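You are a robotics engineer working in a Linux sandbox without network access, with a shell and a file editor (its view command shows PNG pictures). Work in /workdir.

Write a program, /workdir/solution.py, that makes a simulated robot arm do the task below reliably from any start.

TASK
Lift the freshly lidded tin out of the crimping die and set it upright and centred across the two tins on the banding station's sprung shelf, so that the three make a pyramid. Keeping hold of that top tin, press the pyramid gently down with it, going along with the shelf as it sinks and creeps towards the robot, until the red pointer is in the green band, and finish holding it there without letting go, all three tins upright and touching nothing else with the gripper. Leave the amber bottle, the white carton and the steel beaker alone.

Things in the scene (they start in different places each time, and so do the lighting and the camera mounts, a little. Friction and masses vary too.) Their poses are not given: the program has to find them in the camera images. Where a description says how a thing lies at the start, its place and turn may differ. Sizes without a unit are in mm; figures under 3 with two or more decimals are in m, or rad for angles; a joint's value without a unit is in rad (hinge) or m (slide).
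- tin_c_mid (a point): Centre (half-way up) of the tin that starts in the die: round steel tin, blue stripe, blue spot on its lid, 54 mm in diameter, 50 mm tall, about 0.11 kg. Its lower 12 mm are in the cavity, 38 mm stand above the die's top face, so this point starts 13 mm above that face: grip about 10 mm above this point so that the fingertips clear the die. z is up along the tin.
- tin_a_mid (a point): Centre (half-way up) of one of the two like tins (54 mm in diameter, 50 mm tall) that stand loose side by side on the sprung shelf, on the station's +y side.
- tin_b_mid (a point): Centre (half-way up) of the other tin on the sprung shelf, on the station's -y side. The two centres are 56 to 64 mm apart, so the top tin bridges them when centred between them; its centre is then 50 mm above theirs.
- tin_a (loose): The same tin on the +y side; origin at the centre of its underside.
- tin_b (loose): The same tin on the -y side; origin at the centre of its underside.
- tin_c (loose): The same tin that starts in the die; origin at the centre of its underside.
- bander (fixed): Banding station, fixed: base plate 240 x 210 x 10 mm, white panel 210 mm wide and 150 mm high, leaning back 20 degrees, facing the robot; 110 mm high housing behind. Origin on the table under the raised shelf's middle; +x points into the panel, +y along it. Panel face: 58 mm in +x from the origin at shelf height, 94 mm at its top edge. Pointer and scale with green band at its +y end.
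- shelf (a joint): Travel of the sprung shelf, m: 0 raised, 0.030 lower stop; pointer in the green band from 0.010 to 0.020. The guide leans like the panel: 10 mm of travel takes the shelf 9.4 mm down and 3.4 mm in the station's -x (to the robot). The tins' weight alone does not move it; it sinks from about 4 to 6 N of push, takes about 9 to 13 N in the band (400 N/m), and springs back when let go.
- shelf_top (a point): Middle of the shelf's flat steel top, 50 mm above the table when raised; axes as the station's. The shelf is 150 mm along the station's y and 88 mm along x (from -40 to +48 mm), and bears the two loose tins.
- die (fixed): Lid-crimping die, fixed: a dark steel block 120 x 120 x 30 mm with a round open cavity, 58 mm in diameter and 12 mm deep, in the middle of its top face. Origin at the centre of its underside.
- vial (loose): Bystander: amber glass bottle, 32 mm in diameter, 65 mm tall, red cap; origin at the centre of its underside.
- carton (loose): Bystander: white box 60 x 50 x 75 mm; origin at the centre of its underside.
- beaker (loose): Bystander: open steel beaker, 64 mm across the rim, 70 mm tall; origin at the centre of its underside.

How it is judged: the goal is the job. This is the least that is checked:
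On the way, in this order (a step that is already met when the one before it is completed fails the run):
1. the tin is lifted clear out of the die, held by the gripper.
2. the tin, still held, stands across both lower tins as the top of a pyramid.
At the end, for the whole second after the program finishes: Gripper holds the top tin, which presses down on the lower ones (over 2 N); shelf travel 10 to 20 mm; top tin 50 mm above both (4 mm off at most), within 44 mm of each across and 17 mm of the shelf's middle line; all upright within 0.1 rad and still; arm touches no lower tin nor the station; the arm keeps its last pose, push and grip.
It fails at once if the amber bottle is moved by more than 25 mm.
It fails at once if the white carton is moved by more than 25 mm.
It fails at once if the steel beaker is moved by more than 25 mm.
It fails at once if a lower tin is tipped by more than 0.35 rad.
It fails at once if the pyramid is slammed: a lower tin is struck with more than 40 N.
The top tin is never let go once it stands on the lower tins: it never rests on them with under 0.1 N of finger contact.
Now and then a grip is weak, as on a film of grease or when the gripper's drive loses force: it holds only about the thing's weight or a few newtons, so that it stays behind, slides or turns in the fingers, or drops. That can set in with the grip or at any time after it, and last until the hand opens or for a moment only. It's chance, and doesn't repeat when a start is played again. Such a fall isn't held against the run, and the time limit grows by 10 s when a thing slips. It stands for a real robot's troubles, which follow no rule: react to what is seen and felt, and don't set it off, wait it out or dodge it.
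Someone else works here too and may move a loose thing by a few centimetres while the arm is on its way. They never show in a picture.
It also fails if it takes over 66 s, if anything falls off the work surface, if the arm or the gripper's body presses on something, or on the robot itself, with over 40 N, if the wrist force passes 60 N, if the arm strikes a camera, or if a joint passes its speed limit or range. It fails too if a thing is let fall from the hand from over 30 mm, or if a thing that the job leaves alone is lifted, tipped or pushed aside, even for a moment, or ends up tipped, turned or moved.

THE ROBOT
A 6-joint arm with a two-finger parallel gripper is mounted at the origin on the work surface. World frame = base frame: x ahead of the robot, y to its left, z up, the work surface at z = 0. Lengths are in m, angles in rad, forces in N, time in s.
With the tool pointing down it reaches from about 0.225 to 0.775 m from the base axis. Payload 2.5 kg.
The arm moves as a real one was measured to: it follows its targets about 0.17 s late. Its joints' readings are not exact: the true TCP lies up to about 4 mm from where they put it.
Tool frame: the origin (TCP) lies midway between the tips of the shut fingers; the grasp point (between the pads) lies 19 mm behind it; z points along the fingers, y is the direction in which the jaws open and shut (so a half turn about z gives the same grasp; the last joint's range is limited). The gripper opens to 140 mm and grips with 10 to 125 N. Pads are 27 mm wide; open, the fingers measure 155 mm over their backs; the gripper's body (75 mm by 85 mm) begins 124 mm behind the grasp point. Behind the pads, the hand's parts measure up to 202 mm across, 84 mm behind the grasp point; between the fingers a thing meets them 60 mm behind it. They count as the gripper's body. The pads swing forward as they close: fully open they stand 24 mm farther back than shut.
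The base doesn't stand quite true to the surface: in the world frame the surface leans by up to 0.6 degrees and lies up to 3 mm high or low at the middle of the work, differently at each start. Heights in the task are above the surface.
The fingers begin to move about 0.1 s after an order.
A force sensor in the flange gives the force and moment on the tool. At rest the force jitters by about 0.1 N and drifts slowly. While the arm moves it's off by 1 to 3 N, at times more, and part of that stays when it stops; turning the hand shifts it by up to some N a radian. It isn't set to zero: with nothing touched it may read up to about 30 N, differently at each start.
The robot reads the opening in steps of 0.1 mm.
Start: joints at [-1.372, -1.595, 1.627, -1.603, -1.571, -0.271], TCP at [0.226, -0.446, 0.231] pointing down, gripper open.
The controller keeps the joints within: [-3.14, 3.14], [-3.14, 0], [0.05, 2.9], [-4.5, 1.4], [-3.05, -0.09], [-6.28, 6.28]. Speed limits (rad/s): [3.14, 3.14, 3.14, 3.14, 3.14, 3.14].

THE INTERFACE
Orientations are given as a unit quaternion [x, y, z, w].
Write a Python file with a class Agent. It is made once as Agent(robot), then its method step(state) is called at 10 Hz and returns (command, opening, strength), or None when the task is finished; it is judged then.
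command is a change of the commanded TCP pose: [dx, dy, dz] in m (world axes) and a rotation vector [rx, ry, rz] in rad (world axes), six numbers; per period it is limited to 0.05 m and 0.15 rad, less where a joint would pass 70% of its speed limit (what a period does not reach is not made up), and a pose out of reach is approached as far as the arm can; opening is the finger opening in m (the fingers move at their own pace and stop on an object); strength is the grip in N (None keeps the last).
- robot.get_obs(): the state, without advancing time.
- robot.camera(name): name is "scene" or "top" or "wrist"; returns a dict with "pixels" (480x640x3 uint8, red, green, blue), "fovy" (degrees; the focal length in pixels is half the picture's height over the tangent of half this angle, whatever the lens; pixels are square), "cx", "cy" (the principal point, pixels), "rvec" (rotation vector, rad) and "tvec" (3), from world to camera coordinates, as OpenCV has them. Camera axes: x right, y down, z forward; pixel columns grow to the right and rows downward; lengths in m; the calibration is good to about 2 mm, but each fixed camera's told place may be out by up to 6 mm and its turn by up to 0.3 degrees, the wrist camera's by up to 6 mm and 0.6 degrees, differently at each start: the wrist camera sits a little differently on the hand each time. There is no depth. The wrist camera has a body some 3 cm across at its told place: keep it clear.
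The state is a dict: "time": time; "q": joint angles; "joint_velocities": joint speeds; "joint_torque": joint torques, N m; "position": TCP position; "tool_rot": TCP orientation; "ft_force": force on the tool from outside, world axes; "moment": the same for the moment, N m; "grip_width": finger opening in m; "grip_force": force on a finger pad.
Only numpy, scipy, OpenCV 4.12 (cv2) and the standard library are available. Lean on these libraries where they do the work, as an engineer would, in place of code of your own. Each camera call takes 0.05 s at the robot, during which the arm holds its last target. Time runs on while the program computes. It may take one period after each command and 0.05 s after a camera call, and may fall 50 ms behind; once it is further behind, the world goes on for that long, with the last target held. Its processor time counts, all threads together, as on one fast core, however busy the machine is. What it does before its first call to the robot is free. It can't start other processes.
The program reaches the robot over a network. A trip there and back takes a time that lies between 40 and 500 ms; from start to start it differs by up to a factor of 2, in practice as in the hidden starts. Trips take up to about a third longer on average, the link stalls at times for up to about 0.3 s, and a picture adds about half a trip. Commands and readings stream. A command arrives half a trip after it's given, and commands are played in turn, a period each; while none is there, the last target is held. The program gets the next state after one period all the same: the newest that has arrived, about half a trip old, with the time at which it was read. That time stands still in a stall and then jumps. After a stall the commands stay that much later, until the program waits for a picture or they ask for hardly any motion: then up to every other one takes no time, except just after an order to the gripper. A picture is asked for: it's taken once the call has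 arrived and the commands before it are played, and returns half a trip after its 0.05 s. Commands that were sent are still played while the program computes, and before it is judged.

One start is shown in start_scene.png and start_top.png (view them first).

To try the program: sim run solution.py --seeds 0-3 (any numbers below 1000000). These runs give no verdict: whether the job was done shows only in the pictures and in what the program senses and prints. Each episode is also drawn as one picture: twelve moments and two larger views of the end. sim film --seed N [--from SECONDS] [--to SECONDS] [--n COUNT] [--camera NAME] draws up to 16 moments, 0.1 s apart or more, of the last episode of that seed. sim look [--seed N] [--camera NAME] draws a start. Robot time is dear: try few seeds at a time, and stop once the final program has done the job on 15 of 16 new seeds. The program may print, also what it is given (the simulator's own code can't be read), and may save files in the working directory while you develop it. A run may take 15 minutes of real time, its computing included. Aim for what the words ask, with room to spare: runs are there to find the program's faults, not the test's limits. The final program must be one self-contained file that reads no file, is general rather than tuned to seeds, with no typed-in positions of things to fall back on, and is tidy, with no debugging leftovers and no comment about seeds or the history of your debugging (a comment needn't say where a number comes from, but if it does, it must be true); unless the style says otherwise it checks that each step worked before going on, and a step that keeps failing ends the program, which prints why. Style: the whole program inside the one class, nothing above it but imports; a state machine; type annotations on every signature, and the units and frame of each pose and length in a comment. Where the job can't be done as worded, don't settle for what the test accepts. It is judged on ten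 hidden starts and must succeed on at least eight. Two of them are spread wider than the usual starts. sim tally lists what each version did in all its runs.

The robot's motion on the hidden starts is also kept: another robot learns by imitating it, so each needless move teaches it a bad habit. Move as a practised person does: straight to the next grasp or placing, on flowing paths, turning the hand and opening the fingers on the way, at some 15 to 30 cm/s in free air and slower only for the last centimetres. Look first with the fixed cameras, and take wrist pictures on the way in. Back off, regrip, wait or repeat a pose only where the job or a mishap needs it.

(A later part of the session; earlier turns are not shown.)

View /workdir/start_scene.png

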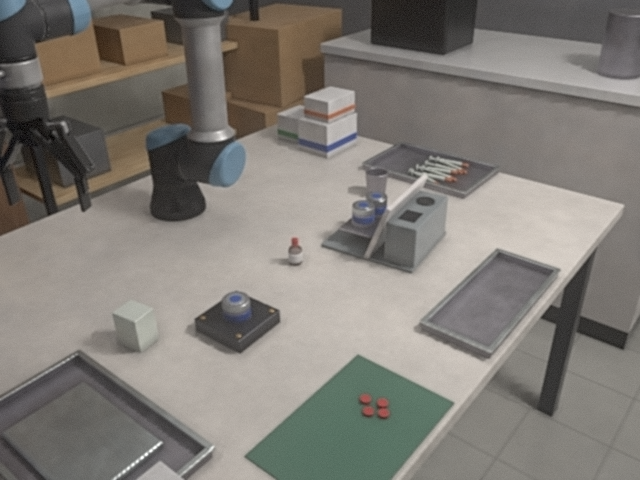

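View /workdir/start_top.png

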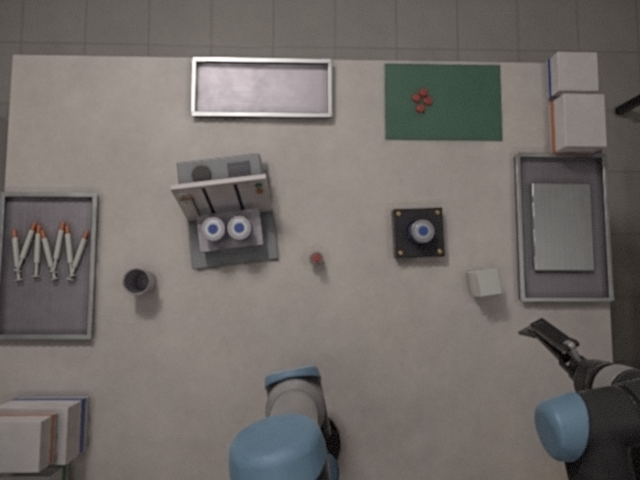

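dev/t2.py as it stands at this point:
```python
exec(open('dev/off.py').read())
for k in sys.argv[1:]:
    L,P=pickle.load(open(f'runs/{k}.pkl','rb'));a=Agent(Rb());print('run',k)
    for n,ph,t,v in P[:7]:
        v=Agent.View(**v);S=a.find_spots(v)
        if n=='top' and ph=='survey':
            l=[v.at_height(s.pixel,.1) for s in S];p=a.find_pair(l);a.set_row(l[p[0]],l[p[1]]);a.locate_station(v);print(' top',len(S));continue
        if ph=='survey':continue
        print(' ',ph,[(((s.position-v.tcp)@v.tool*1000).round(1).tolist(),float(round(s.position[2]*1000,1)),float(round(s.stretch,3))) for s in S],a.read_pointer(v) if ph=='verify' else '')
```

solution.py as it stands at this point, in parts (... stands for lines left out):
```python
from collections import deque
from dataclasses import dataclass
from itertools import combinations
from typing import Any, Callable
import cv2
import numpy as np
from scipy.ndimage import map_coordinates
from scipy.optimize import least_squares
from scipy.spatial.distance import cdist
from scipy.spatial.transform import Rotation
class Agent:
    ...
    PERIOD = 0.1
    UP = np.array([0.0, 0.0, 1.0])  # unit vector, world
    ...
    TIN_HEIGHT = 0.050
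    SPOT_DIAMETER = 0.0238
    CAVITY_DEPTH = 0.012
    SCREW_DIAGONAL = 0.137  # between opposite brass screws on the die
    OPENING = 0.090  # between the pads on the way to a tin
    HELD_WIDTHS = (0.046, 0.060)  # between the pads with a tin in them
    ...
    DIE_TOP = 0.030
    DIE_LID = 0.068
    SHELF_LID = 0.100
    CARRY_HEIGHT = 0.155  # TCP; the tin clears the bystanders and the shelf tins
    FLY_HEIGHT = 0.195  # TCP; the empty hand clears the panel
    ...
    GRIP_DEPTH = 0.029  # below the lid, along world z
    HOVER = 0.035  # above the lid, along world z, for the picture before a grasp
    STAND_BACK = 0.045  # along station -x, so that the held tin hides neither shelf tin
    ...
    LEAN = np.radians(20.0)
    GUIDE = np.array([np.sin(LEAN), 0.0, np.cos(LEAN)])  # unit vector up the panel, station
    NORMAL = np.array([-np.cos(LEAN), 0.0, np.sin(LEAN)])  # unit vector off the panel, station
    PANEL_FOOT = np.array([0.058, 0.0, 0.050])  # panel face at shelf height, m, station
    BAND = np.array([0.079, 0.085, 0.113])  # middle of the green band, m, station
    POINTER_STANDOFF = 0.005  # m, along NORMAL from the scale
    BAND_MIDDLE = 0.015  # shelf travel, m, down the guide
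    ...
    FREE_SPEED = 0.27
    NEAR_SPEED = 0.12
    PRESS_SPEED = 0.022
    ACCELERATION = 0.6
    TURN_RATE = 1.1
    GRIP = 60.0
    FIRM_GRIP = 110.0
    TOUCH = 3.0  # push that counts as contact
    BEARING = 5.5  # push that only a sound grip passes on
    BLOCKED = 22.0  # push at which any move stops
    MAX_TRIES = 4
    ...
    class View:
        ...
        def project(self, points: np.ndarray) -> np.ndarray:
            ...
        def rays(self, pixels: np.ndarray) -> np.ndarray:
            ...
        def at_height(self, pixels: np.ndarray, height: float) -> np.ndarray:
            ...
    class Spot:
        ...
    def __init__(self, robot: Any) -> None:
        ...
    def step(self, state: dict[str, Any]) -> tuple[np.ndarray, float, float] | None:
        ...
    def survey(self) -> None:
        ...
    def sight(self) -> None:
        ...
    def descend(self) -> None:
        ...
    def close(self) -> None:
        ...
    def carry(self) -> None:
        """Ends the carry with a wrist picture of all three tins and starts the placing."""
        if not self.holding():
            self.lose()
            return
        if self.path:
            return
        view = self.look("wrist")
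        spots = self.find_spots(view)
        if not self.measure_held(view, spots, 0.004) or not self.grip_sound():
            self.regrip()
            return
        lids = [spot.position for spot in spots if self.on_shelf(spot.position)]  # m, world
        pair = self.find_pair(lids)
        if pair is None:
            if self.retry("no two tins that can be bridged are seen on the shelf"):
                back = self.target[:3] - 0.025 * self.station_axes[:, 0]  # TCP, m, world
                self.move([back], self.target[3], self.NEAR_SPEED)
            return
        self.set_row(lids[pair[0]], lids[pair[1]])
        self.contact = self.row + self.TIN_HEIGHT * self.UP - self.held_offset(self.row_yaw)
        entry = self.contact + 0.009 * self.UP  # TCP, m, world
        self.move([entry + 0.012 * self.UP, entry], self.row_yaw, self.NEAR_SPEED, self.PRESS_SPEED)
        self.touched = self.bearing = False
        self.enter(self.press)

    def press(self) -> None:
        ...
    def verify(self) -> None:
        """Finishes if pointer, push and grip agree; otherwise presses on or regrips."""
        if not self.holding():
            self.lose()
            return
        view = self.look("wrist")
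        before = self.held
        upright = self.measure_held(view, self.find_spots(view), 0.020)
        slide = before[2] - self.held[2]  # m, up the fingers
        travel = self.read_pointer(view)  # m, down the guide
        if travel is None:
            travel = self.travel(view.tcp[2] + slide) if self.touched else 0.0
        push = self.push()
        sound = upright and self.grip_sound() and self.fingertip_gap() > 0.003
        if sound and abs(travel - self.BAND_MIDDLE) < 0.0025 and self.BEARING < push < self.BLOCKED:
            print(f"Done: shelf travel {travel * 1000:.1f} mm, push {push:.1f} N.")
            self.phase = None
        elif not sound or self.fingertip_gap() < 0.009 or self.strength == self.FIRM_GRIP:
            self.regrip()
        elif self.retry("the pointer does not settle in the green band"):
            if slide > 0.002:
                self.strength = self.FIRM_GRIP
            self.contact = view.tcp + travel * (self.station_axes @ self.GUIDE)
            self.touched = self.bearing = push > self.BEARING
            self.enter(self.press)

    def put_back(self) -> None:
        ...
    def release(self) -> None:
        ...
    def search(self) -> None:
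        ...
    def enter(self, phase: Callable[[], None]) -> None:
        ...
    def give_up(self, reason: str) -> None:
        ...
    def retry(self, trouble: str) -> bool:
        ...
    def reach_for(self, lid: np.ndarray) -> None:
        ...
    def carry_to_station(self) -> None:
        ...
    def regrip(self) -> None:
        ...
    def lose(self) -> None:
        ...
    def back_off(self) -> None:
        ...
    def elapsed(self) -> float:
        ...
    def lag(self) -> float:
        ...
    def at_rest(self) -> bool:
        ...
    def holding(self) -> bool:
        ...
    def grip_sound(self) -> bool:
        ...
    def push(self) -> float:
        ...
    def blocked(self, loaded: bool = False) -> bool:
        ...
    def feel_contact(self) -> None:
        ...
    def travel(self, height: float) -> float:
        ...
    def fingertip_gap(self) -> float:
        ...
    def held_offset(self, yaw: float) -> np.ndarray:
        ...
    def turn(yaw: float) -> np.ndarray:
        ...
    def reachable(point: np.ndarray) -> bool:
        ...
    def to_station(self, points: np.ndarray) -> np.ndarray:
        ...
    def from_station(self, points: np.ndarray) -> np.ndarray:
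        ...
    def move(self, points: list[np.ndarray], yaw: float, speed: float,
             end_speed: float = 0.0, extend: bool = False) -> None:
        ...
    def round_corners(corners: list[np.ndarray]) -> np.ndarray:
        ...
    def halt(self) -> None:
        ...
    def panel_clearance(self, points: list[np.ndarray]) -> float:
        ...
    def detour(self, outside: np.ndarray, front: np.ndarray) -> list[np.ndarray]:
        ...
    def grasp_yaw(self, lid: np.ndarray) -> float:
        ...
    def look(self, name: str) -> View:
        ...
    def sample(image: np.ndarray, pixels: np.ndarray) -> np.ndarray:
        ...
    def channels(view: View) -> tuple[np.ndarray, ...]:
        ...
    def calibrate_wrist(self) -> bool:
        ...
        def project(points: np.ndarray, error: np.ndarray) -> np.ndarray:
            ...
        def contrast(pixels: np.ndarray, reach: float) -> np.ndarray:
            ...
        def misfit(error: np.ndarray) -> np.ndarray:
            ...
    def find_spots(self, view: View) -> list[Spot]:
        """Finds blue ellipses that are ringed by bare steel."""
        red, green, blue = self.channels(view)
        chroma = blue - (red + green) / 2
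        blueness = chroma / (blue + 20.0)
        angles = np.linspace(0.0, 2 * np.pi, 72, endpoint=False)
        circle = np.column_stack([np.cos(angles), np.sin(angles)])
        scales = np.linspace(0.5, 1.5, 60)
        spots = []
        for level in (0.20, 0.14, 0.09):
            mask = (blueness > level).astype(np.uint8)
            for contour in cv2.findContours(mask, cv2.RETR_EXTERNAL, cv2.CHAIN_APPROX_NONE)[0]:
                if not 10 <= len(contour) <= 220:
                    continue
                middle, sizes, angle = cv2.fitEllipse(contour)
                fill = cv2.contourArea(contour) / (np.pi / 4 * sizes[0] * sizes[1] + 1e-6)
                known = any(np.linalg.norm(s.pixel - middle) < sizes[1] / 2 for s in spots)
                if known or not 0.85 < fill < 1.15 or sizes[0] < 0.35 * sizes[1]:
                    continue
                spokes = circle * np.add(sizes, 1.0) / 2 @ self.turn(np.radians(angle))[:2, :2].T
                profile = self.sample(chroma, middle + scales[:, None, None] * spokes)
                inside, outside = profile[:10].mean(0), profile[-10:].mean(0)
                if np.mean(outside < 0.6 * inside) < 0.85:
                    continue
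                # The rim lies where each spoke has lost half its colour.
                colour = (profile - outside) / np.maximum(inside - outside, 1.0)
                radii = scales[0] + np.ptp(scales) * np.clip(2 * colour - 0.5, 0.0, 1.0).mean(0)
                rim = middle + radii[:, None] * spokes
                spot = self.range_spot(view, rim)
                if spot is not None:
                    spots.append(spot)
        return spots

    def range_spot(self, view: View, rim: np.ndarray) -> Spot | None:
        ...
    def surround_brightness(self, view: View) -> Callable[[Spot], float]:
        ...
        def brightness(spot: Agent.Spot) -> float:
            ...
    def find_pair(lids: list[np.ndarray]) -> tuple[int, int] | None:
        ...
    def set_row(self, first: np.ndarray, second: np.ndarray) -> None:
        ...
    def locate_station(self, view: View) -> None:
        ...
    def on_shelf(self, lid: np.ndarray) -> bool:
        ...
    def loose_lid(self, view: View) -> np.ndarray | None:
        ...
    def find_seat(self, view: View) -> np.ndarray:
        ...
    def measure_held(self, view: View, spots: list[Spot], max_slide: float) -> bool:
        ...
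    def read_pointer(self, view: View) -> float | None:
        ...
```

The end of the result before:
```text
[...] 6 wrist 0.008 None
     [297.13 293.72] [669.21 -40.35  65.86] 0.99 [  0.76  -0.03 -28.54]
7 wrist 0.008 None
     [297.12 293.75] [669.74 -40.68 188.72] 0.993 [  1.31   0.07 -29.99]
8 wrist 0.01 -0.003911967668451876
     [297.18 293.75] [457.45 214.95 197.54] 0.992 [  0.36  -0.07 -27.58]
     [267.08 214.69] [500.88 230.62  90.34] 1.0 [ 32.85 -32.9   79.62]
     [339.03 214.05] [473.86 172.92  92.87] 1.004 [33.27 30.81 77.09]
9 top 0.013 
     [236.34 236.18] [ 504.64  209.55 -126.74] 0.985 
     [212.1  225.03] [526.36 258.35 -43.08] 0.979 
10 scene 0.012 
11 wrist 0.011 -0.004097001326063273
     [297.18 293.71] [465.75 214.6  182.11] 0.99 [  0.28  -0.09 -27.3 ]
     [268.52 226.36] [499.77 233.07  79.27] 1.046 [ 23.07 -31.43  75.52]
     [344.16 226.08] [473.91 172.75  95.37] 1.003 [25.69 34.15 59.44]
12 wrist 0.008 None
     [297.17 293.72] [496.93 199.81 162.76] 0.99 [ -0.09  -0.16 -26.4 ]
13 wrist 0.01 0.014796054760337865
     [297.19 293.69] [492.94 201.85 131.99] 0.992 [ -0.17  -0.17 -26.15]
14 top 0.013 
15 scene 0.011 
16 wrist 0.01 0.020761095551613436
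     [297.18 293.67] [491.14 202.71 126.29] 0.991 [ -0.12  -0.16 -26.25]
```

```bash
cd /workdir; python3 - <<'E'
s=open('solution.py').read()
i=s.index("                profile = self.sample(chroma");j=s.index("                spot = self.range_spot")
s=s[:i]+'''                inside, outside = (self.sample(chroma, middle + k * spokes) for k in (0.5, 1.5))
                if np.mean(outside < 0.6 * inside) < 0.85:
                    continue
                # Red has the sharpest edge. The second pass is kept close to the first fit,
                # so that shadows and streaks on the lid don't pull it away.
                for reach in (3.5, 1.6):
                    offsets = np.linspace(-reach, reach, 31)  # pixels
                    outward = spokes / np.linalg.norm(spokes, axis=1, keepdims=True)
                    profile = self.sample(red, middle + spokes + offsets[:, None, None] * outward)
                    slope = np.maximum(np.gradient(profile, axis=0), 0.0) ** 4 + 1e-12
                    rim = middle + spokes + (offsets @ slope / slope.sum(0))[:, None] * outward
                    middle, sizes, angle = cv2.fitEllipse(rim.astype(np.float32))
                    spokes = circle * sizes / 2 @ self.turn(np.radians(angle))[:2, :2].T
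'''+s[j:]
s=s.replace("        scales = np.linspace(0.5, 1.5, 60)\n","")
open('solution.py','w').write(s)
E
python3 dev/t2.py 0 1 2 3; python3 dev/t1.py | tail -52
```

```text
run 0
 top 3
  sight [([-181.3, 267.9, 21.1], 92.6, 0.942), ([-2.0, -7.1, 44.5], 69.0, 0.988)] 
  carry [([0.2, 0.1, -27.9], 182.8, 0.999), ([40.2, -23.7, 61.8], 93.1, 1.007), ([40.7, 35.5, 59.1], 95.8, 0.99)] 
  sight [([0.3, 0.4, -28.5], 68.4, 0.997)] 
  carry [([-0.2, 0.1, -27.9], 182.8, 0.998), ([40.4, 36.0, 59.7], 95.1, 0.99), ([40.0, -23.4, 62.4], 92.5, 1.008)] 
  sight [([0.0, 0.2, -28.4], 68.3, 0.995)] 
run 1
 top 3
  sight [([1.5, 5.0, 44.2], 68.5, 0.997)] 
  carry [([0.4, 0.3, -28.2], 183.0, 1.004), ([40.4, -10.3, 56.1], 98.7, 0.996), ([40.3, 52.2, 57.7], 97.1, 1.005)] 
  verify [([0.5, 0.3, -28.6], 138.5, 0.999)] 0.014646985843082513
run 2
 top 3
  sight [([5.5, -6.3, 40.8], 71.8, 0.989)] 
  carry [([0.3, 0.1, -28.0], 182.9, 0.997), ([40.6, -42.0, 56.7], 98.2, 1.008), ([41.1, 18.4, 53.6], 101.3, 0.99)] 
  verify [([0.4, 0.1, -28.2], 140.8, 0.994)] 0.013732419147549404
run 3
 top 3
  sight [([-6.5, -2.5, 44.6], 67.9, 0.993)] 
  carry [([-0.1, -0.1, -28.3], 183.1, 0.997), ([32.3, 21.9, 56.3], 98.5, 1.008), ([32.4, -38.9, 55.3], 99.6, 0.997)] 
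  verify [([-0.2, -0.1, -27.7], 137.3, 1.0)] 0.015343014442850451
23 True [ 2.36 -3.02  6.23 -0.85]
[ 1.58 -1.69  2.17  1.87] [2.29 2.26 2.57 4.15]
2 0.112 3 [ 0.58 -0.08  0.07] [  2.49  -1.33 100.  ] [-15.38 -16.88 -15.38] 24
3 0.107 3 [0.6  0.09 0.07] [  0.08   2.   100.  ] [5.38 2.38 5.38] 31
4 0.071 3 [ 0.58 -0.23  0.07] [  4.42  -0.68 100.  ] [-13.3 -17.8 -13.3] 21
5 0.07 3 [0.54 0.13 0.07] [  5.95   0.79 100.  ] [-7.59 -7.59 -7.59] 30
6 0.071 3 [ 0.67 -0.08  0.07] [  4.22  -1.49 100.  ] [ 3.34 -7.16  3.34] 27
7 0.067 3 [0.45 0.28 0.07] [  0.   0. 100.] [-11.4 -11.4 -11.4] 33
8 0.068 3 [ 0.56 -0.13  0.07] [ -0.23  -1.99 100.  ] [5.15 6.65 5.15] 22
9 0.07 3 [0.5  0.1  0.07] [  4.31   1.18 100.  ] [14.22 11.22 14.22] 28
10 0.069 3 [ 0.6  -0.14  0.07] [  6.88  -2.16 100.  ] [-16.28 -16.28 -16.28] 23
11 0.071 3 [ 0.43 -0.07  0.07] [  2.48  -1.36 100.  ] [-19.35 -16.35 -19.35] 21
12 0.072 3 [0.43 0.26 0.07] [  2.37  -1.54 100.  ] [-17.93 -11.93 -17.93] 32
13 0.074 3 [0.55 0.11 0.07] [  5.71   2.72 100.  ] [-14.49  -6.99 -14.49] 29
[0.5 0.2 0. ] [0.95 0.31 0.  ]
0 top 0.015 
     [236.41 236.16] [494.23 190.31 -11.77] 1.02 
     [212.2  224.89] [526.22 257.15 -38.7 ] 1.009 
     [330.18 155.77] [706.85 -47.81 -48.71] 1.015 
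1 wrist 0.008 None
2 wrist 0.008 None
     [305.25 245.99] [670.25 -39.94  69.6 ] 0.993 [ -8.28  -1.84 130.38]
3 wrist 0.009 None
     [302.18 271.41] [670.2  -40.87  70.09] 0.995 [-8.05 -0.7  42.19]
4 wrist 0.009 None
     [301.53 276.26] [670.07 -40.9   69.63] 1.0 [-8.16 -0.61 30.37]
5 wrist 0.011 None
     [298.   293.95] [670.3  -41.88  70.78] 0.996 [  2.6    0.85 -33.58]
6 wrist 0.009 None
     [297.07 293.83] [670.77 -41.47  70.85] 0.994 [  2.66   0.3  -33.53]
7 wrist 0.009 None
     [297.04 293.83] [670.98 -41.54 192.62] 0.996 [  2.8    0.31 -33.89]
8 wrist 0.011 -0.0039460414382078875
     [297.02 293.88] [459.38 213.65 203.56] 0.994 [  2.65   0.27 -33.59]
     [267.05 214.79] [501.37 228.95  98.86] 1.006 [ 34.01 -31.6   71.09]
     [338.95 214.04] [475.17 172.88 101.07] 0.998 [34.47 30.28 68.89]
9 top 0.015 
     [236.43 236.2 ] [493.62 189.32  -6.07] 1.016 
     [212.26 224.75] [533.39 269.74 -97.87] 1.064 
10 scene 0.013 
11 wrist 0.011 -0.004134357430152693
     [297.04 293.85] [467.73 213.25 188.32] 0.993 [  2.64   0.28 -33.51]
     [268.75 226.8 ] [501.39 228.6   99.98] 1.003 [ 26.45 -28.09  54.81]
     [344.02 225.95] [475.27 172.72 101.53] 1.0 [26.92 33.59 53.28]
12 wrist 0.009 None
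     [297.06 293.84] [499.12 198.28 169.6 ] 0.992 [  2.54   0.27 -33.25]
13 wrist 0.012 0.014746894011786034
     [297.1  293.77] [495.24 200.23 139.2 ] 0.992 [  2.62   0.31 -33.35]
14 top 0.015 
15 scene 0.013 
16 wrist 0.011 0.02071474965176001
     [297.08 293.77] [493.4  201.11 133.42] 0.992 [  2.63   0.3  -33.38]
```

```bash
cd /workdir; python3 - <<'E'
s=open('solution.py').read()
s=s.replace('''        lids = [spot.position for spot in spots if self.on_shelf(spot.position)]  # m, world
''','''        height = self.seat[2] + self.SHELF_LID - self.DIE_LID  # of the shelf lids, m, world
        lids = [view.at_height(s.pixel, height) for s in spots if self.on_shelf(s.position)]
''')
s=s.replace('''        elif not sound or self.fingertip_gap() < 0.009 or self.strength == self.FIRM_GRIP:
            self.regrip()
        elif self.retry("the pointer does not settle in the green band"):
            if slide > 0.002:
                self.strength = self.FIRM_GRIP
            self.contact = view.tcp + travel * (self.station_axes @ self.GUIDE)
''','''        elif not sound or (slid and (self.fingertip_gap() < 0.009 or self.strength > self.GRIP)):
            self.regrip()
        elif self.retry("the pointer does not settle in the green band"):
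            if slid:
                self.strength = self.FIRM_GRIP
            self.contact = view.tcp + max(travel, 0.0) * (self.station_axes @ self.GUIDE)
''')
s=s.replace('''        travel = self.read_pointer(view)  #''','''        slid = slide > 0.002
        travel = self.read_pointer(view)  #''')
open('solution.py','w').write(s)
E
cat solution.py dev/wrap.py > dev/w.py; sim run dev/w.py --seeds 3,5-11 2>&1 | grep -v drawn || true
```

```text
seed 3: ran (12.19 s)
  peaks (forces smoothed over 0.04 s; joint_speed as a share of its limit): {'wrist_N': 11.03, 'joint_speed': 0.21}
  printed:
    log 5
       row [ 433.2 -142.4  100. ] 58.9 7.2
    0.0 sight [577.3 121.7  68. ]
    3.8 descend (array([574.3, 128.4,  69. ]), array([574.3, 128.4,  69. ]))
    5.0 close 
    5.5 carry (0.05104, 61, array([-0.7, -0.7,  5.5]))
       held [ -0.    0.1 -27.1] True [np.float64(0.997), np.float64(1.007), np.float64(0.99)]
       row [ 432.4 -135.8  101. ] 57.7 7.4
    7.6 press [ 432.4 -135.7  123.9]
    10.43 verify 
       held [  0.    0.1 -27.3] True [np.float64(0.996)]
       pointer 15.2 felt 14.3 contact [ 432.4 -135.7  119.9]
    Done: shelf travel 15.2 mm, push 12.3 N.
    10.53 None 
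seed 5: ran (12.2 s)
  peaks (forces smoothed over 0.04 s; joint_speed as a share of its limit): {'wrist_N': 11.47, 'joint_speed': 0.21}
  printed:
    log 6
       row [ 477.6 -129.   100. ] 58.8 -8.0
    0.0 sight [532.6 136.4  68. ]
    3.68 descend (array([530.9, 139.4,  68.8]), array([530.9, 139.4,  68.8]))
    5.04 close 
    5.54 carry (0.05115, 61, array([ 1.3, -0.6,  6.4]))
       held [  0.2   0.2 -28.4] True [np.float64(0.999), np.float64(1.0), np.float64(1.001)]
       row [ 479.2 -127.2  100.8] 58.4 -7.7
    7.43 press [ 479.1 -127.   122.3]
    10.32 verify 
       held [  0.1   0.2 -28.3] True [np.float64(0.999)]
       pointer 14.7 felt 14.2 contact [ 479.1 -127.   119.6]
    Done: shelf travel 14.7 mm, push 11.9 N.
    10.43 None 
seed 6: ran (12.49 s)
  peaks (forces smoothed over 0.04 s; joint_speed as a share of its limit): {'wrist_N': 10.06, 'joint_speed': 0.21}
  printed:
    log 7
       row [480.7 238.6 100. ] 57.6 4.5
    0.0 sight [676.3 -82.8  68. ]
    3.47 descend (array([676.5, -77.7,  69.7]), array([676.5, -77.7,  69.7]))
    4.88 close 
    5.47 carry (0.05104, 62, array([-0.1, -0.5,  3.8]))
       held [  0.5   0.3 -29.1] True [np.float64(0.996), np.float64(0.994), np.float64(1.008)]
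       row [480.3 242.5 101.7] 57.7 4.1
    7.87 press [479.7 242.7 122.6]
    10.58 verify 
       held [  0.6   0.3 -29.3] True [np.float64(0.996)]
       pointer 15.0 felt 14.0 contact [479.7 242.7 124.1]
    Done: shelf travel 15.0 mm, push 12.3 N.
    10.68 None 
seed 7: ran (11.85 s)
  peaks (forces smoothed over 0.04 s; joint_speed as a share of its limit): {'wrist_N': 11.97, 'joint_speed': 0.26}
  printed:
    log 4
       row [458.3 -64.3 100. ] 59.2 -9.4
    0.0 sight [434.1 307.7  68. ]
    3.92 descend (array([432.6, 311.1,  72. ]), array([432.6, 311.1,  72. ]))
    4.98 close 
    5.38 carry (0.05192, 44, array([-9.8, -4.2, 33.9]))
       held [  1.    0.1 -28.9] True [np.float64(0.997), np.float64(1.006), np.float64(0.991)]
       row [458.3 -59.6 104. ] 58.4 -9.7
    7.58 press [457.4 -59.4 125.1]
    10.13 verify 
       held [  1.    0.1 -28.9] True [np.float64(0.996)]
       pointer 15.3 felt 14.2 contact [457.4 -59.4 122.5]
    Done: shelf travel 15.3 mm, push 12.7 N.
    10.23 None 
seed 8: ran (11.45 s)
  peaks (forces smoothed over 0.04 s; joint_speed as a share of its limit): {'wrist_N': 11.45, 'joint_speed': 0.18}
  printed:
    log 8
       row [468.1 325.1 100. ] 57.7 7.1
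    0.0 sight [ 558.5 -137.3   68. ]
    2.76 descend (array([ 557.5, -130.9,   67.3]), array([ 557.5, -130.9,   67.3]))
    4.13 close 
    4.62 carry (0.05115, 61, array([0.9, 0.4, 7. ]))
       held [  0.   -0.1 -28.7] True [np.float64(0.998), np.float64(1.001), np.float64(1.005)]
       row [463.  329.4  99.3] 57.6 7.0
    7.23 press [463.  329.4 120.6]
    9.69 verify 
       held [ -0.1  -0.1 -28.2] True [np.float64(1.003)]
       pointer 14.8 felt 14.0 contact [463.  329.4 120.4]
    Done: shelf travel 14.8 mm, push 11.9 N.
    9.79 None 
seed 9: ran (11.18 s)
  peaks (forces smoothed over 0.04 s; joint_speed as a share of its limit): {'wrist_N': 10.86, 'joint_speed': 0.21}
  printed:
    log 9
       row [ 499.9 -121.2  100. ] 58.4 13.3
    0.0 sight [504.5 105.6  68. ]
    3.44 descend (array([496.4, 106. ,  67.5]), array([496.4, 106. ,  67.5]))
    4.65 close 
    5.15 carry (0.05104, 61, array([-1.1, -0.2,  8. ]))
       held [ -0.5   0.2 -28.8] True [np.float64(1.007), np.float64(0.999), np.float64(1.003)]
       row [ 493.5 -121.3   99.5] 58.3 13.3
    6.86 press [ 494.  -121.1  120.7]
    9.38 verify 
       held [ -0.3   0.1 -29.1] True [np.float64(1.002)]
       pointer 15.6 felt 14.1 contact [ 494.  -121.1  121.4]
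    Done: shelf travel 15.6 mm, push 12.6 N.
    9.47 None 
seed 10: ran (10.27 s)
  peaks (forces smoothed over 0.04 s; joint_speed as a share of its limit): {'wrist_N': 9.72, 'joint_speed': 0.18}
  printed:
    log 10
       row [585.3 178.  100. ] 60.0 -14.3
    0.0 sight [ 578.2 -146.5   68. ]
    2.71 descend (array([ 578.6, -142.6,   69.4]), array([ 578.6, -142.6,   69.4]))
    3.74 close 
    4.14 carry (0.05104, 61, array([ 1.5, -1. ,  5.2]))
       held [ -0.1   0.2 -27.1] True [np.float64(0.99), np.float64(1.012), np.float64(0.99)]
       row [582.1 181.9 101.4] 60.0 -14.2
    6.24 press [582.3 182.1 124.2]
    8.57 verify 
       held [ -0.3   0.2 -26.6] True [np.float64(0.993)]
       pointer 13.3 felt 13.9 contact [582.3 182.1 125.5]
    Done: shelf travel 13.3 mm, push 11.9 N.
    8.68 None 
seed 11: ran (11.64 s)
  peaks (forces smoothed over 0.04 s; joint_speed as a share of its limit): {'wrist_N': 10.07, 'joint_speed': 0.21}
  printed:
    log 11
       row [479.8 285.7 100. ] 60.8 -19.4
    0.0 sight [420.1 -50.6  68. ]
    2.94 descend (array([425.7, -47.1,  65.3]), array([425.7, -47.1,  65.3]))
    4.35 close 
    4.85 carry (0.05115, 60, array([ 3.3, -1.6,  8.5]))
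       held [  0.2  -0.1 -29.2] True [np.float64(0.993), np.float64(1.008), np.float64(0.991)]
       row [483.7 289.8  97.3] 60.6 -19.5
    6.95 press [483.4 289.8 118. ]
    9.74 verify 
       held [  0.2  -0.1 -30.3] True [np.float64(0.998)]
       pointer 14.0 felt 14.1 contact [483.4 289.8 117.6]
    Done: shelf travel 14.0 mm, push 12.6 N.
    9.83 None 
8 run
```

```bash
cd /workdir; python3 - <<'E'
s=open('solution.py').read()
s=s.replace('''        height = self.seat[2] + self.SHELF_LID - self.DIE_LID  # of the shelf lids, m, world
        lids = [view.at_height(s.pixel, height) for s in spots if self.on_shelf(s.position)]
''','''        # Each shelf lid (m, world) is put halfway between its ranged and its expected height.
        expected = self.seat[2] + self.SHELF_LID - self.DIE_LID  # m, world
        lids = [view.at_height(spot.pixel, (spot.position[2] + expected) / 2)
                for spot in spots if self.on_shelf(spot.position)]
''')
open('solution.py','w').write(s)
E
cat > dev/faults.py <<'E'
def stay(s,st,o,ph):
    if s.ft is None and ph=='carry': s.ft=0
    if s.ft is not None:
        s.ft+=1
        if s.ft<7: return o[0],0.058,o[2]
    return o
def mkdrop(n):
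    def drop(s,st,o,ph):
        if s.ft is None and ph=='carry': s.ft=0
        if s.ft is not None:
            s.ft+=1
            if n<=s.ft<n+3: return o[0],0.057,o[2]
        return o
    return drop
def mkweak(w,n):
    def weak(s,st,o,ph):
        if s.ft is None and ph=='press' and s.target[2]<s.contact[2]+.004: s.ft=0
        if s.ft is not None:
            s.ft+=1
            if o[1]>.06: s.ft=1000
            if s.ft<n: return o[0],w,o[2]
        return o
    return weak
E
mk(){ cat solution.py dev/wrap.py dev/faults.py > dev/w.py; echo "FAULT=$1" >> dev/w.py; sim run dev/w.py --seeds $2; }
mk stay 12; mk "mkdrop(12)" 13; mk "mkweak(0.0540,900)" 14
```

```text
seed 12: ran (17.0 s)
  peaks (forces smoothed over 0.04 s; joint_speed as a share of its limit): {'wrist_N': 10.25, 'joint_speed': 0.26}
  printed:
    log 12
       row [ 479.2 -293.6  100. ] 58.5 -17.1
    0.0 sight [424.3 261.5  68. ]
    3.77 descend (array([420.3, 261. ,  68.6]), array([420.3, 261. ,  68.6]))
    4.96 close 
    5.46 carry (0.05115, 61, array([-0.6,  0.3,  8.1]))
    Trying again: the tin leaves the fingers.
    6.46 search 
    6.76 sight [420.8 262.9  67.1]
    8.14 descend (array([420.1, 261.5,  67.5]), array([420.3, 261. ,  68.6]))
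    9.32 close 
    9.82 carry (0.05115, 60, array([-0.4, -0.4,  7.9]))
       held [  0.8   0.2 -29.4] True [np.float64(0.992), np.float64(0.996), np.float64(0.999)]
       row [ 480.1 -293.2  101.1] 59.0 -17.0
    12.72 press [ 479.4 -292.8  121.7]
    15.24 verify 
       held [  0.7   0.1 -29.3] True [np.float64(0.994)]
       pointer 15.8 felt 13.9 contact [ 479.4 -292.8  123.9]
    Done: shelf travel 15.8 mm, push 10.0 N.
    15.34 None 
seed 12 drawn, picture: /workdir/pics/film_16_12.png
1 run
seed 13: ran (14.65 s)
  peaks (forces smoothed over 0.04 s; joint_speed as a share of its limit): {'wrist_N': 8.66, 'joint_speed': 0.21}
  printed:
    log 13
       row [ 535.6 -153.   100. ] 60.7 -14.8
    0.0 sight [545.5 127.3  68. ]
    3.67 descend (array([539. , 127.2,  67.7]), array([539. , 127.2,  67.7]))
    4.92 close 
    5.42 carry (0.05115, 61, array([-0.6, -1.4,  4.8]))
    Trying again: the tin leaves the fingers.
    7.22 search 
    Trying again: the tin is not seen standing upright within reach.
    Trying again: the tin is not seen standing upright within reach.
    Trying again: the tin is not seen standing upright within reach.
    Stopped: the tin is not seen standing upright within reach.
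    12.57 None 
seed 13 drawn, picture: /workdir/pics/film_17_13.png
1 run
seed 14: ran (28.57 s)
  peaks (forces smoothed over 0.04 s; joint_speed as a share of its limit): {'wrist_N': 9.53, 'joint_speed': 0.23}
  printed:
    log 14
       row [ 480.8 -259.6  100. ] 61.6 14.1
    0.0 sight [654.7 238.8  68. ]
    4.12 descend (array([654.9, 236.7,  68.7]), array([654.9, 236.7,  68.7]))
    5.33 close 
    5.83 carry (0.05115, 62, array([-0.7, -1. ,  3.9]))
       held [  0.5   0.  -30. ] True [np.float64(0.985), np.float64(1.009), np.float64(0.984)]
       row [ 482.6 -260.5  100.5] 61.5 13.6
    8.72 press [ 482.1 -260.6  120.5]
    11.23 verify 
       held [  5.1   0.1 -45.7] False [np.float64(0.979)]
       pointer None felt 13.8 contact [ 482.1 -260.6  120.5]
    Trying again: the tin slips in the fingers.
    11.33 put_back 
    15.94 release 
    16.44 sight [654.9 236.7  68.7]
    Trying again: the tin is not where it was expected.
    16.54 search 
    Trying again: the tin is not seen standing upright within reach.
    20.06 sight [ 470.2 -214.7  148. ]
    21.87 descend (array([ 472.9, -213.7,  153.1]), array([654.9, 236.7,  68.7]))
    22.98 close 
    23.48 carry (0.05093, 62, array([-0.7,  0.6,  5. ]))
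       held [ -0.1   0.  -27.7] True [np.float64(0.984), np.float64(1.001), np.float64(0.989)]
       row [ 482.7 -260.3  100.7] 61.4 13.7
    24.27 press [ 482.8 -260.3  123. ]
    26.78 verify 
       held [ -0.1   0.  -27.7] True [np.float64(0.985)]
       pointer None felt 14.1 contact [ 482.8 -260.3  125.5]
    Done: shelf travel 14.1 mm, push 11.5 N.
    26.88 None 
seed 14 drawn, picture: /workdir/pics/film_18_14.png
1 run
```

View /workdir/pics/film_17_13.png

View /workdir/pics/film_18_14.png

```bash
cd /workdir; cat > dev/show.py <<'E'
import sys,pickle,numpy as np,cv2
np.set_printoptions(suppress=True,precision=1,linewidth=200)
L,P=pickle.load(open(f'runs/{sys.argv[1]}.pkl','rb'));a,b=map(float,sys.argv[2:4])
for s,t,ph,ta in L:
    if a<=s['time']<=b:print(round(s['time'],2),ph,t[:3]*1000,s['position']*1000,s['ft_force']-ta,round(s['grip_width']*1000,1),round(s['grip_force'],1))
im=[p[3]['pixels'][...,::-1] for p in P[2:]][:12]
while len(im)%3: im.append(im[0]*0)
cv2.imwrite('dev/m.png',np.vstack([np.hstack(im[i*3:i*3+3]) for i in range(len(im)//3)]))
E
python3 dev/show.py 14 9.8 13; sim film --seed 13 --from 6.8 --to 8.3 --n 16
```

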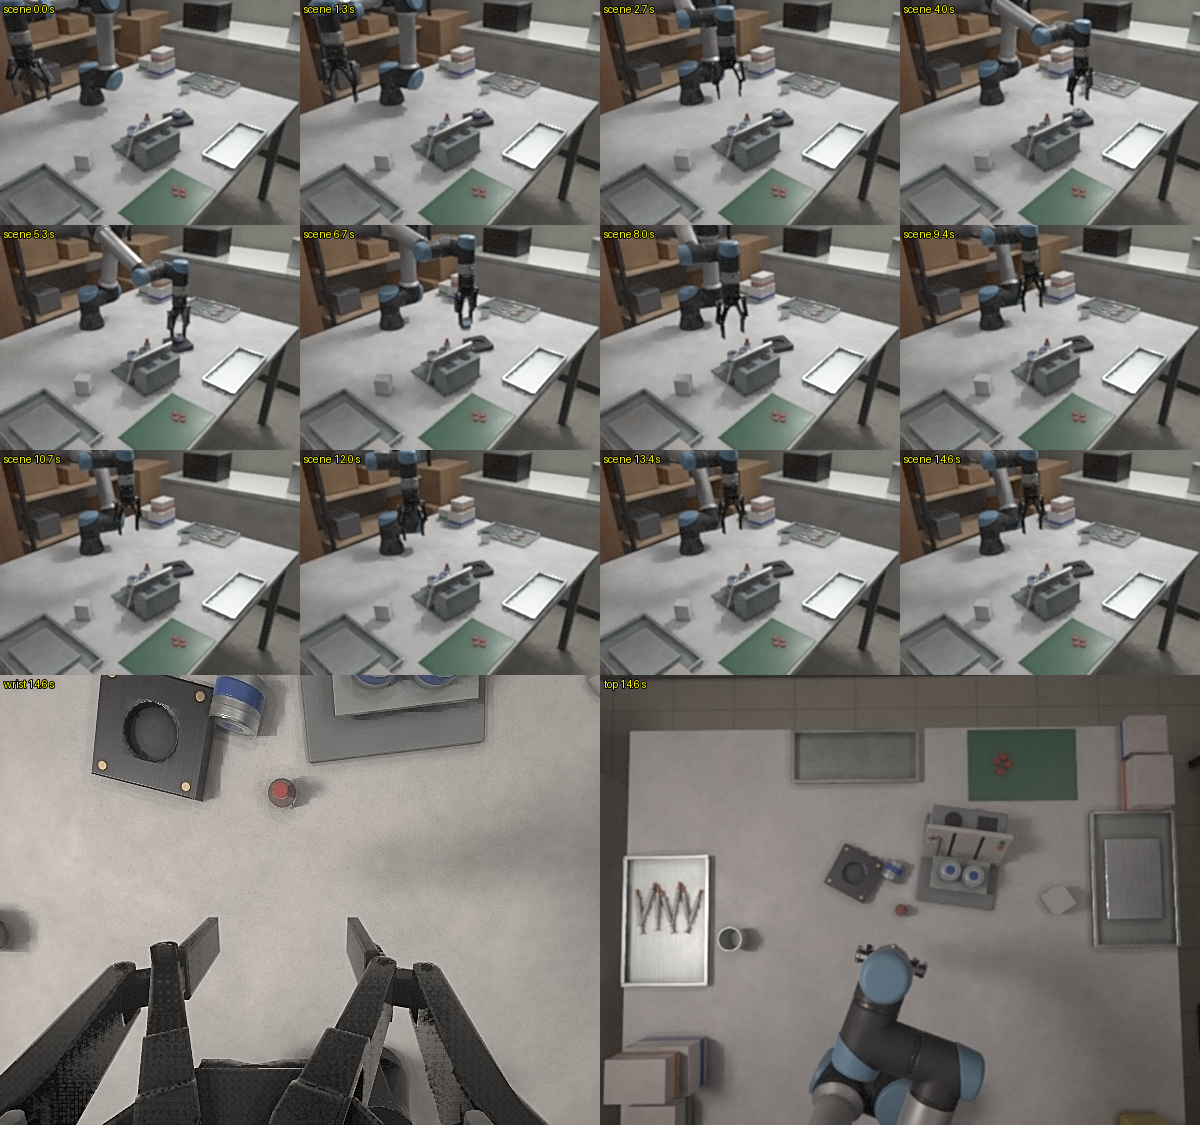

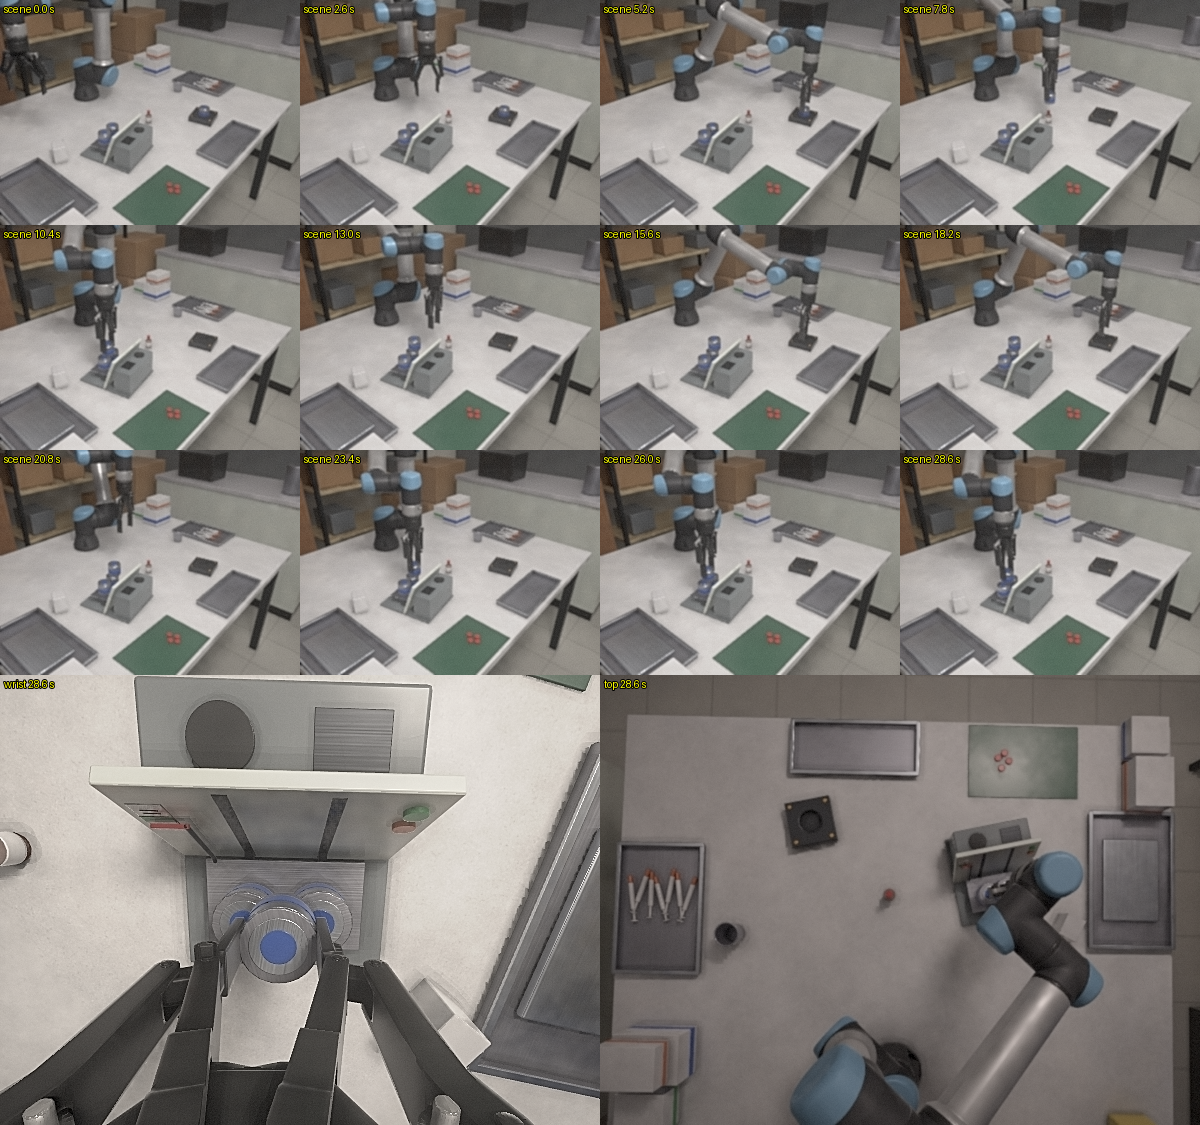

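```text
9.83 press [ 482.1 -260.6  125.3] [ 471.8 -262.7  141.4] [ 0.6 -0.5 -0.4] 51.1 61.2
9.93 press [ 482.1 -260.6  123.3] [ 478.1 -261.4  135.8] [ 0.1  0.  -0.4] 51.1 61.2
10.03 press [ 482.1 -260.6  121.2] [ 480.7 -260.8  131.3] [ 0.2  0.  -0.5] 51.1 61.2
10.13 press [ 481.6 -260.7  119.1] [ 481.6 -260.6  128.3] [-0.1 -0.5  0.3] 51.1 61.2
10.23 press [ 480.9 -260.9  117. ] [ 481.9 -260.6  126. ] [-0.3 -0.5  0.8] 53.5 10.8
10.33 press [ 480.1 -261.1  115. ] [ 482.  -260.6  123.9] [ 0.  -0.   2.1] 54.0 0.3
10.43 press [ 479.4 -261.2  112.9] [ 482.  -260.7  121.9] [-0.  -0.6  2.3] 54.0 0.3
10.53 press [ 478.7 -261.4  110.8] [ 481.7 -260.8  119.8] [ 0.3 -0.2  2.8] 54.0 0.3
10.63 press [ 477.9 -261.6  108.8] [ 481.1 -260.9  117.8] [ 0.4 -0.   2.2] 54.0 0.4
10.73 press [ 477.4 -261.7  107.3] [ 480.4 -261.1  115.7] [ 0.5 -0.3  1.7] 54.0 0.4
10.83 press [ 477.4 -261.7  107.3] [ 479.7 -261.2  113.7] [ 0.4 -0.1  2.2] 54.0 0.4
10.93 press [ 477.4 -261.7  107.3] [ 479.  -261.4  111.6] [1.  0.3 3. ] 54.0 0.5
11.03 press [ 477.4 -261.7  107.3] [ 478.3 -261.6  109.7] [0.9 0.3 2. ] 54.0 0.5
11.13 press [ 477.4 -261.7  107.3] [ 477.8 -261.7  108.3] [0.2 0.2 2.7] 54.0 0.5
11.23 verify [ 477.4 -261.7  107.3] [ 477.6 -261.7  107.7] [0.2 0.1 1.9] 54.0 0.5
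11.33 put_back [ 477.4 -261.7  111.4] [ 477.6 -261.8  107.5] [0.1 0.1 2. ] 54.0 0.5
11.74 put_back [ 477.4 -261.6  119.1] [ 477.5 -261.8  107.5] [ 0.1 -0.5  0.2] 54.0 0.5
11.84 put_back [ 476.8 -257.6  133. ] [ 477.5 -261.8  107.5] [-0.1 -0.  -0. ] 54.0 0.5
11.94 put_back [ 474.4 -242.9  146.1] [ 477.3 -261.6  108.1] [-0.4  0.1 -2.1] 54.0 0.4
12.04 put_back [ 470.6 -218.9  153.3] [ 477.3 -261.5  111.6] [ 0.   0.2 -1.5] 54.0 0.4
12.14 put_back [ 466.4 -192.7  155. ] [ 477.2 -260.8  118.5] [ 0.1  0.2 -1. ] 54.0 0.4
12.24 put_back [ 462.1 -166.4  155. ] [ 476.6 -256.4  129.5] [0.1 0.2 0.5] 54.0 0.2
12.34 put_back [ 457.9 -140.   155. ] [ 474.9 -244.3  141.1] [ 0.  -1.   1.4] 54.0 0.2
12.44 put_back [ 455.6 -113.5  155. ] [ 471.9 -224.3  149.3] [ 0.2 -0.6  1.1] 54.0 0.0
12.54 put_back [457.2 -86.9 155. ] [ 468.2 -200.   153.3] [ 0.6 -0.8  0.1] 54.0 0.0
12.64 put_back [463.  -60.9 155. ] [ 464.1 -174.3  154.6] [-0.5  0.9  0.8] 54.0 0.0
12.73 put_back [472.7 -36.2 155. ] [ 460.6 -150.3  155. ] [ 0.3  1.5 -0.7] 54.0 0.0
12.84 put_back [485.9 -13.  155. ] [ 458.2 -121.8  155.1] [-0.2  0.2 -0.1] 54.0 0.0
12.94 put_back [500.5   9.2 155. ] [459.  -95.5 155.1] [-1.1 -0.3  0.2] 54.0 0.0
picture: /workdir/pics/part_0_13.png
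```

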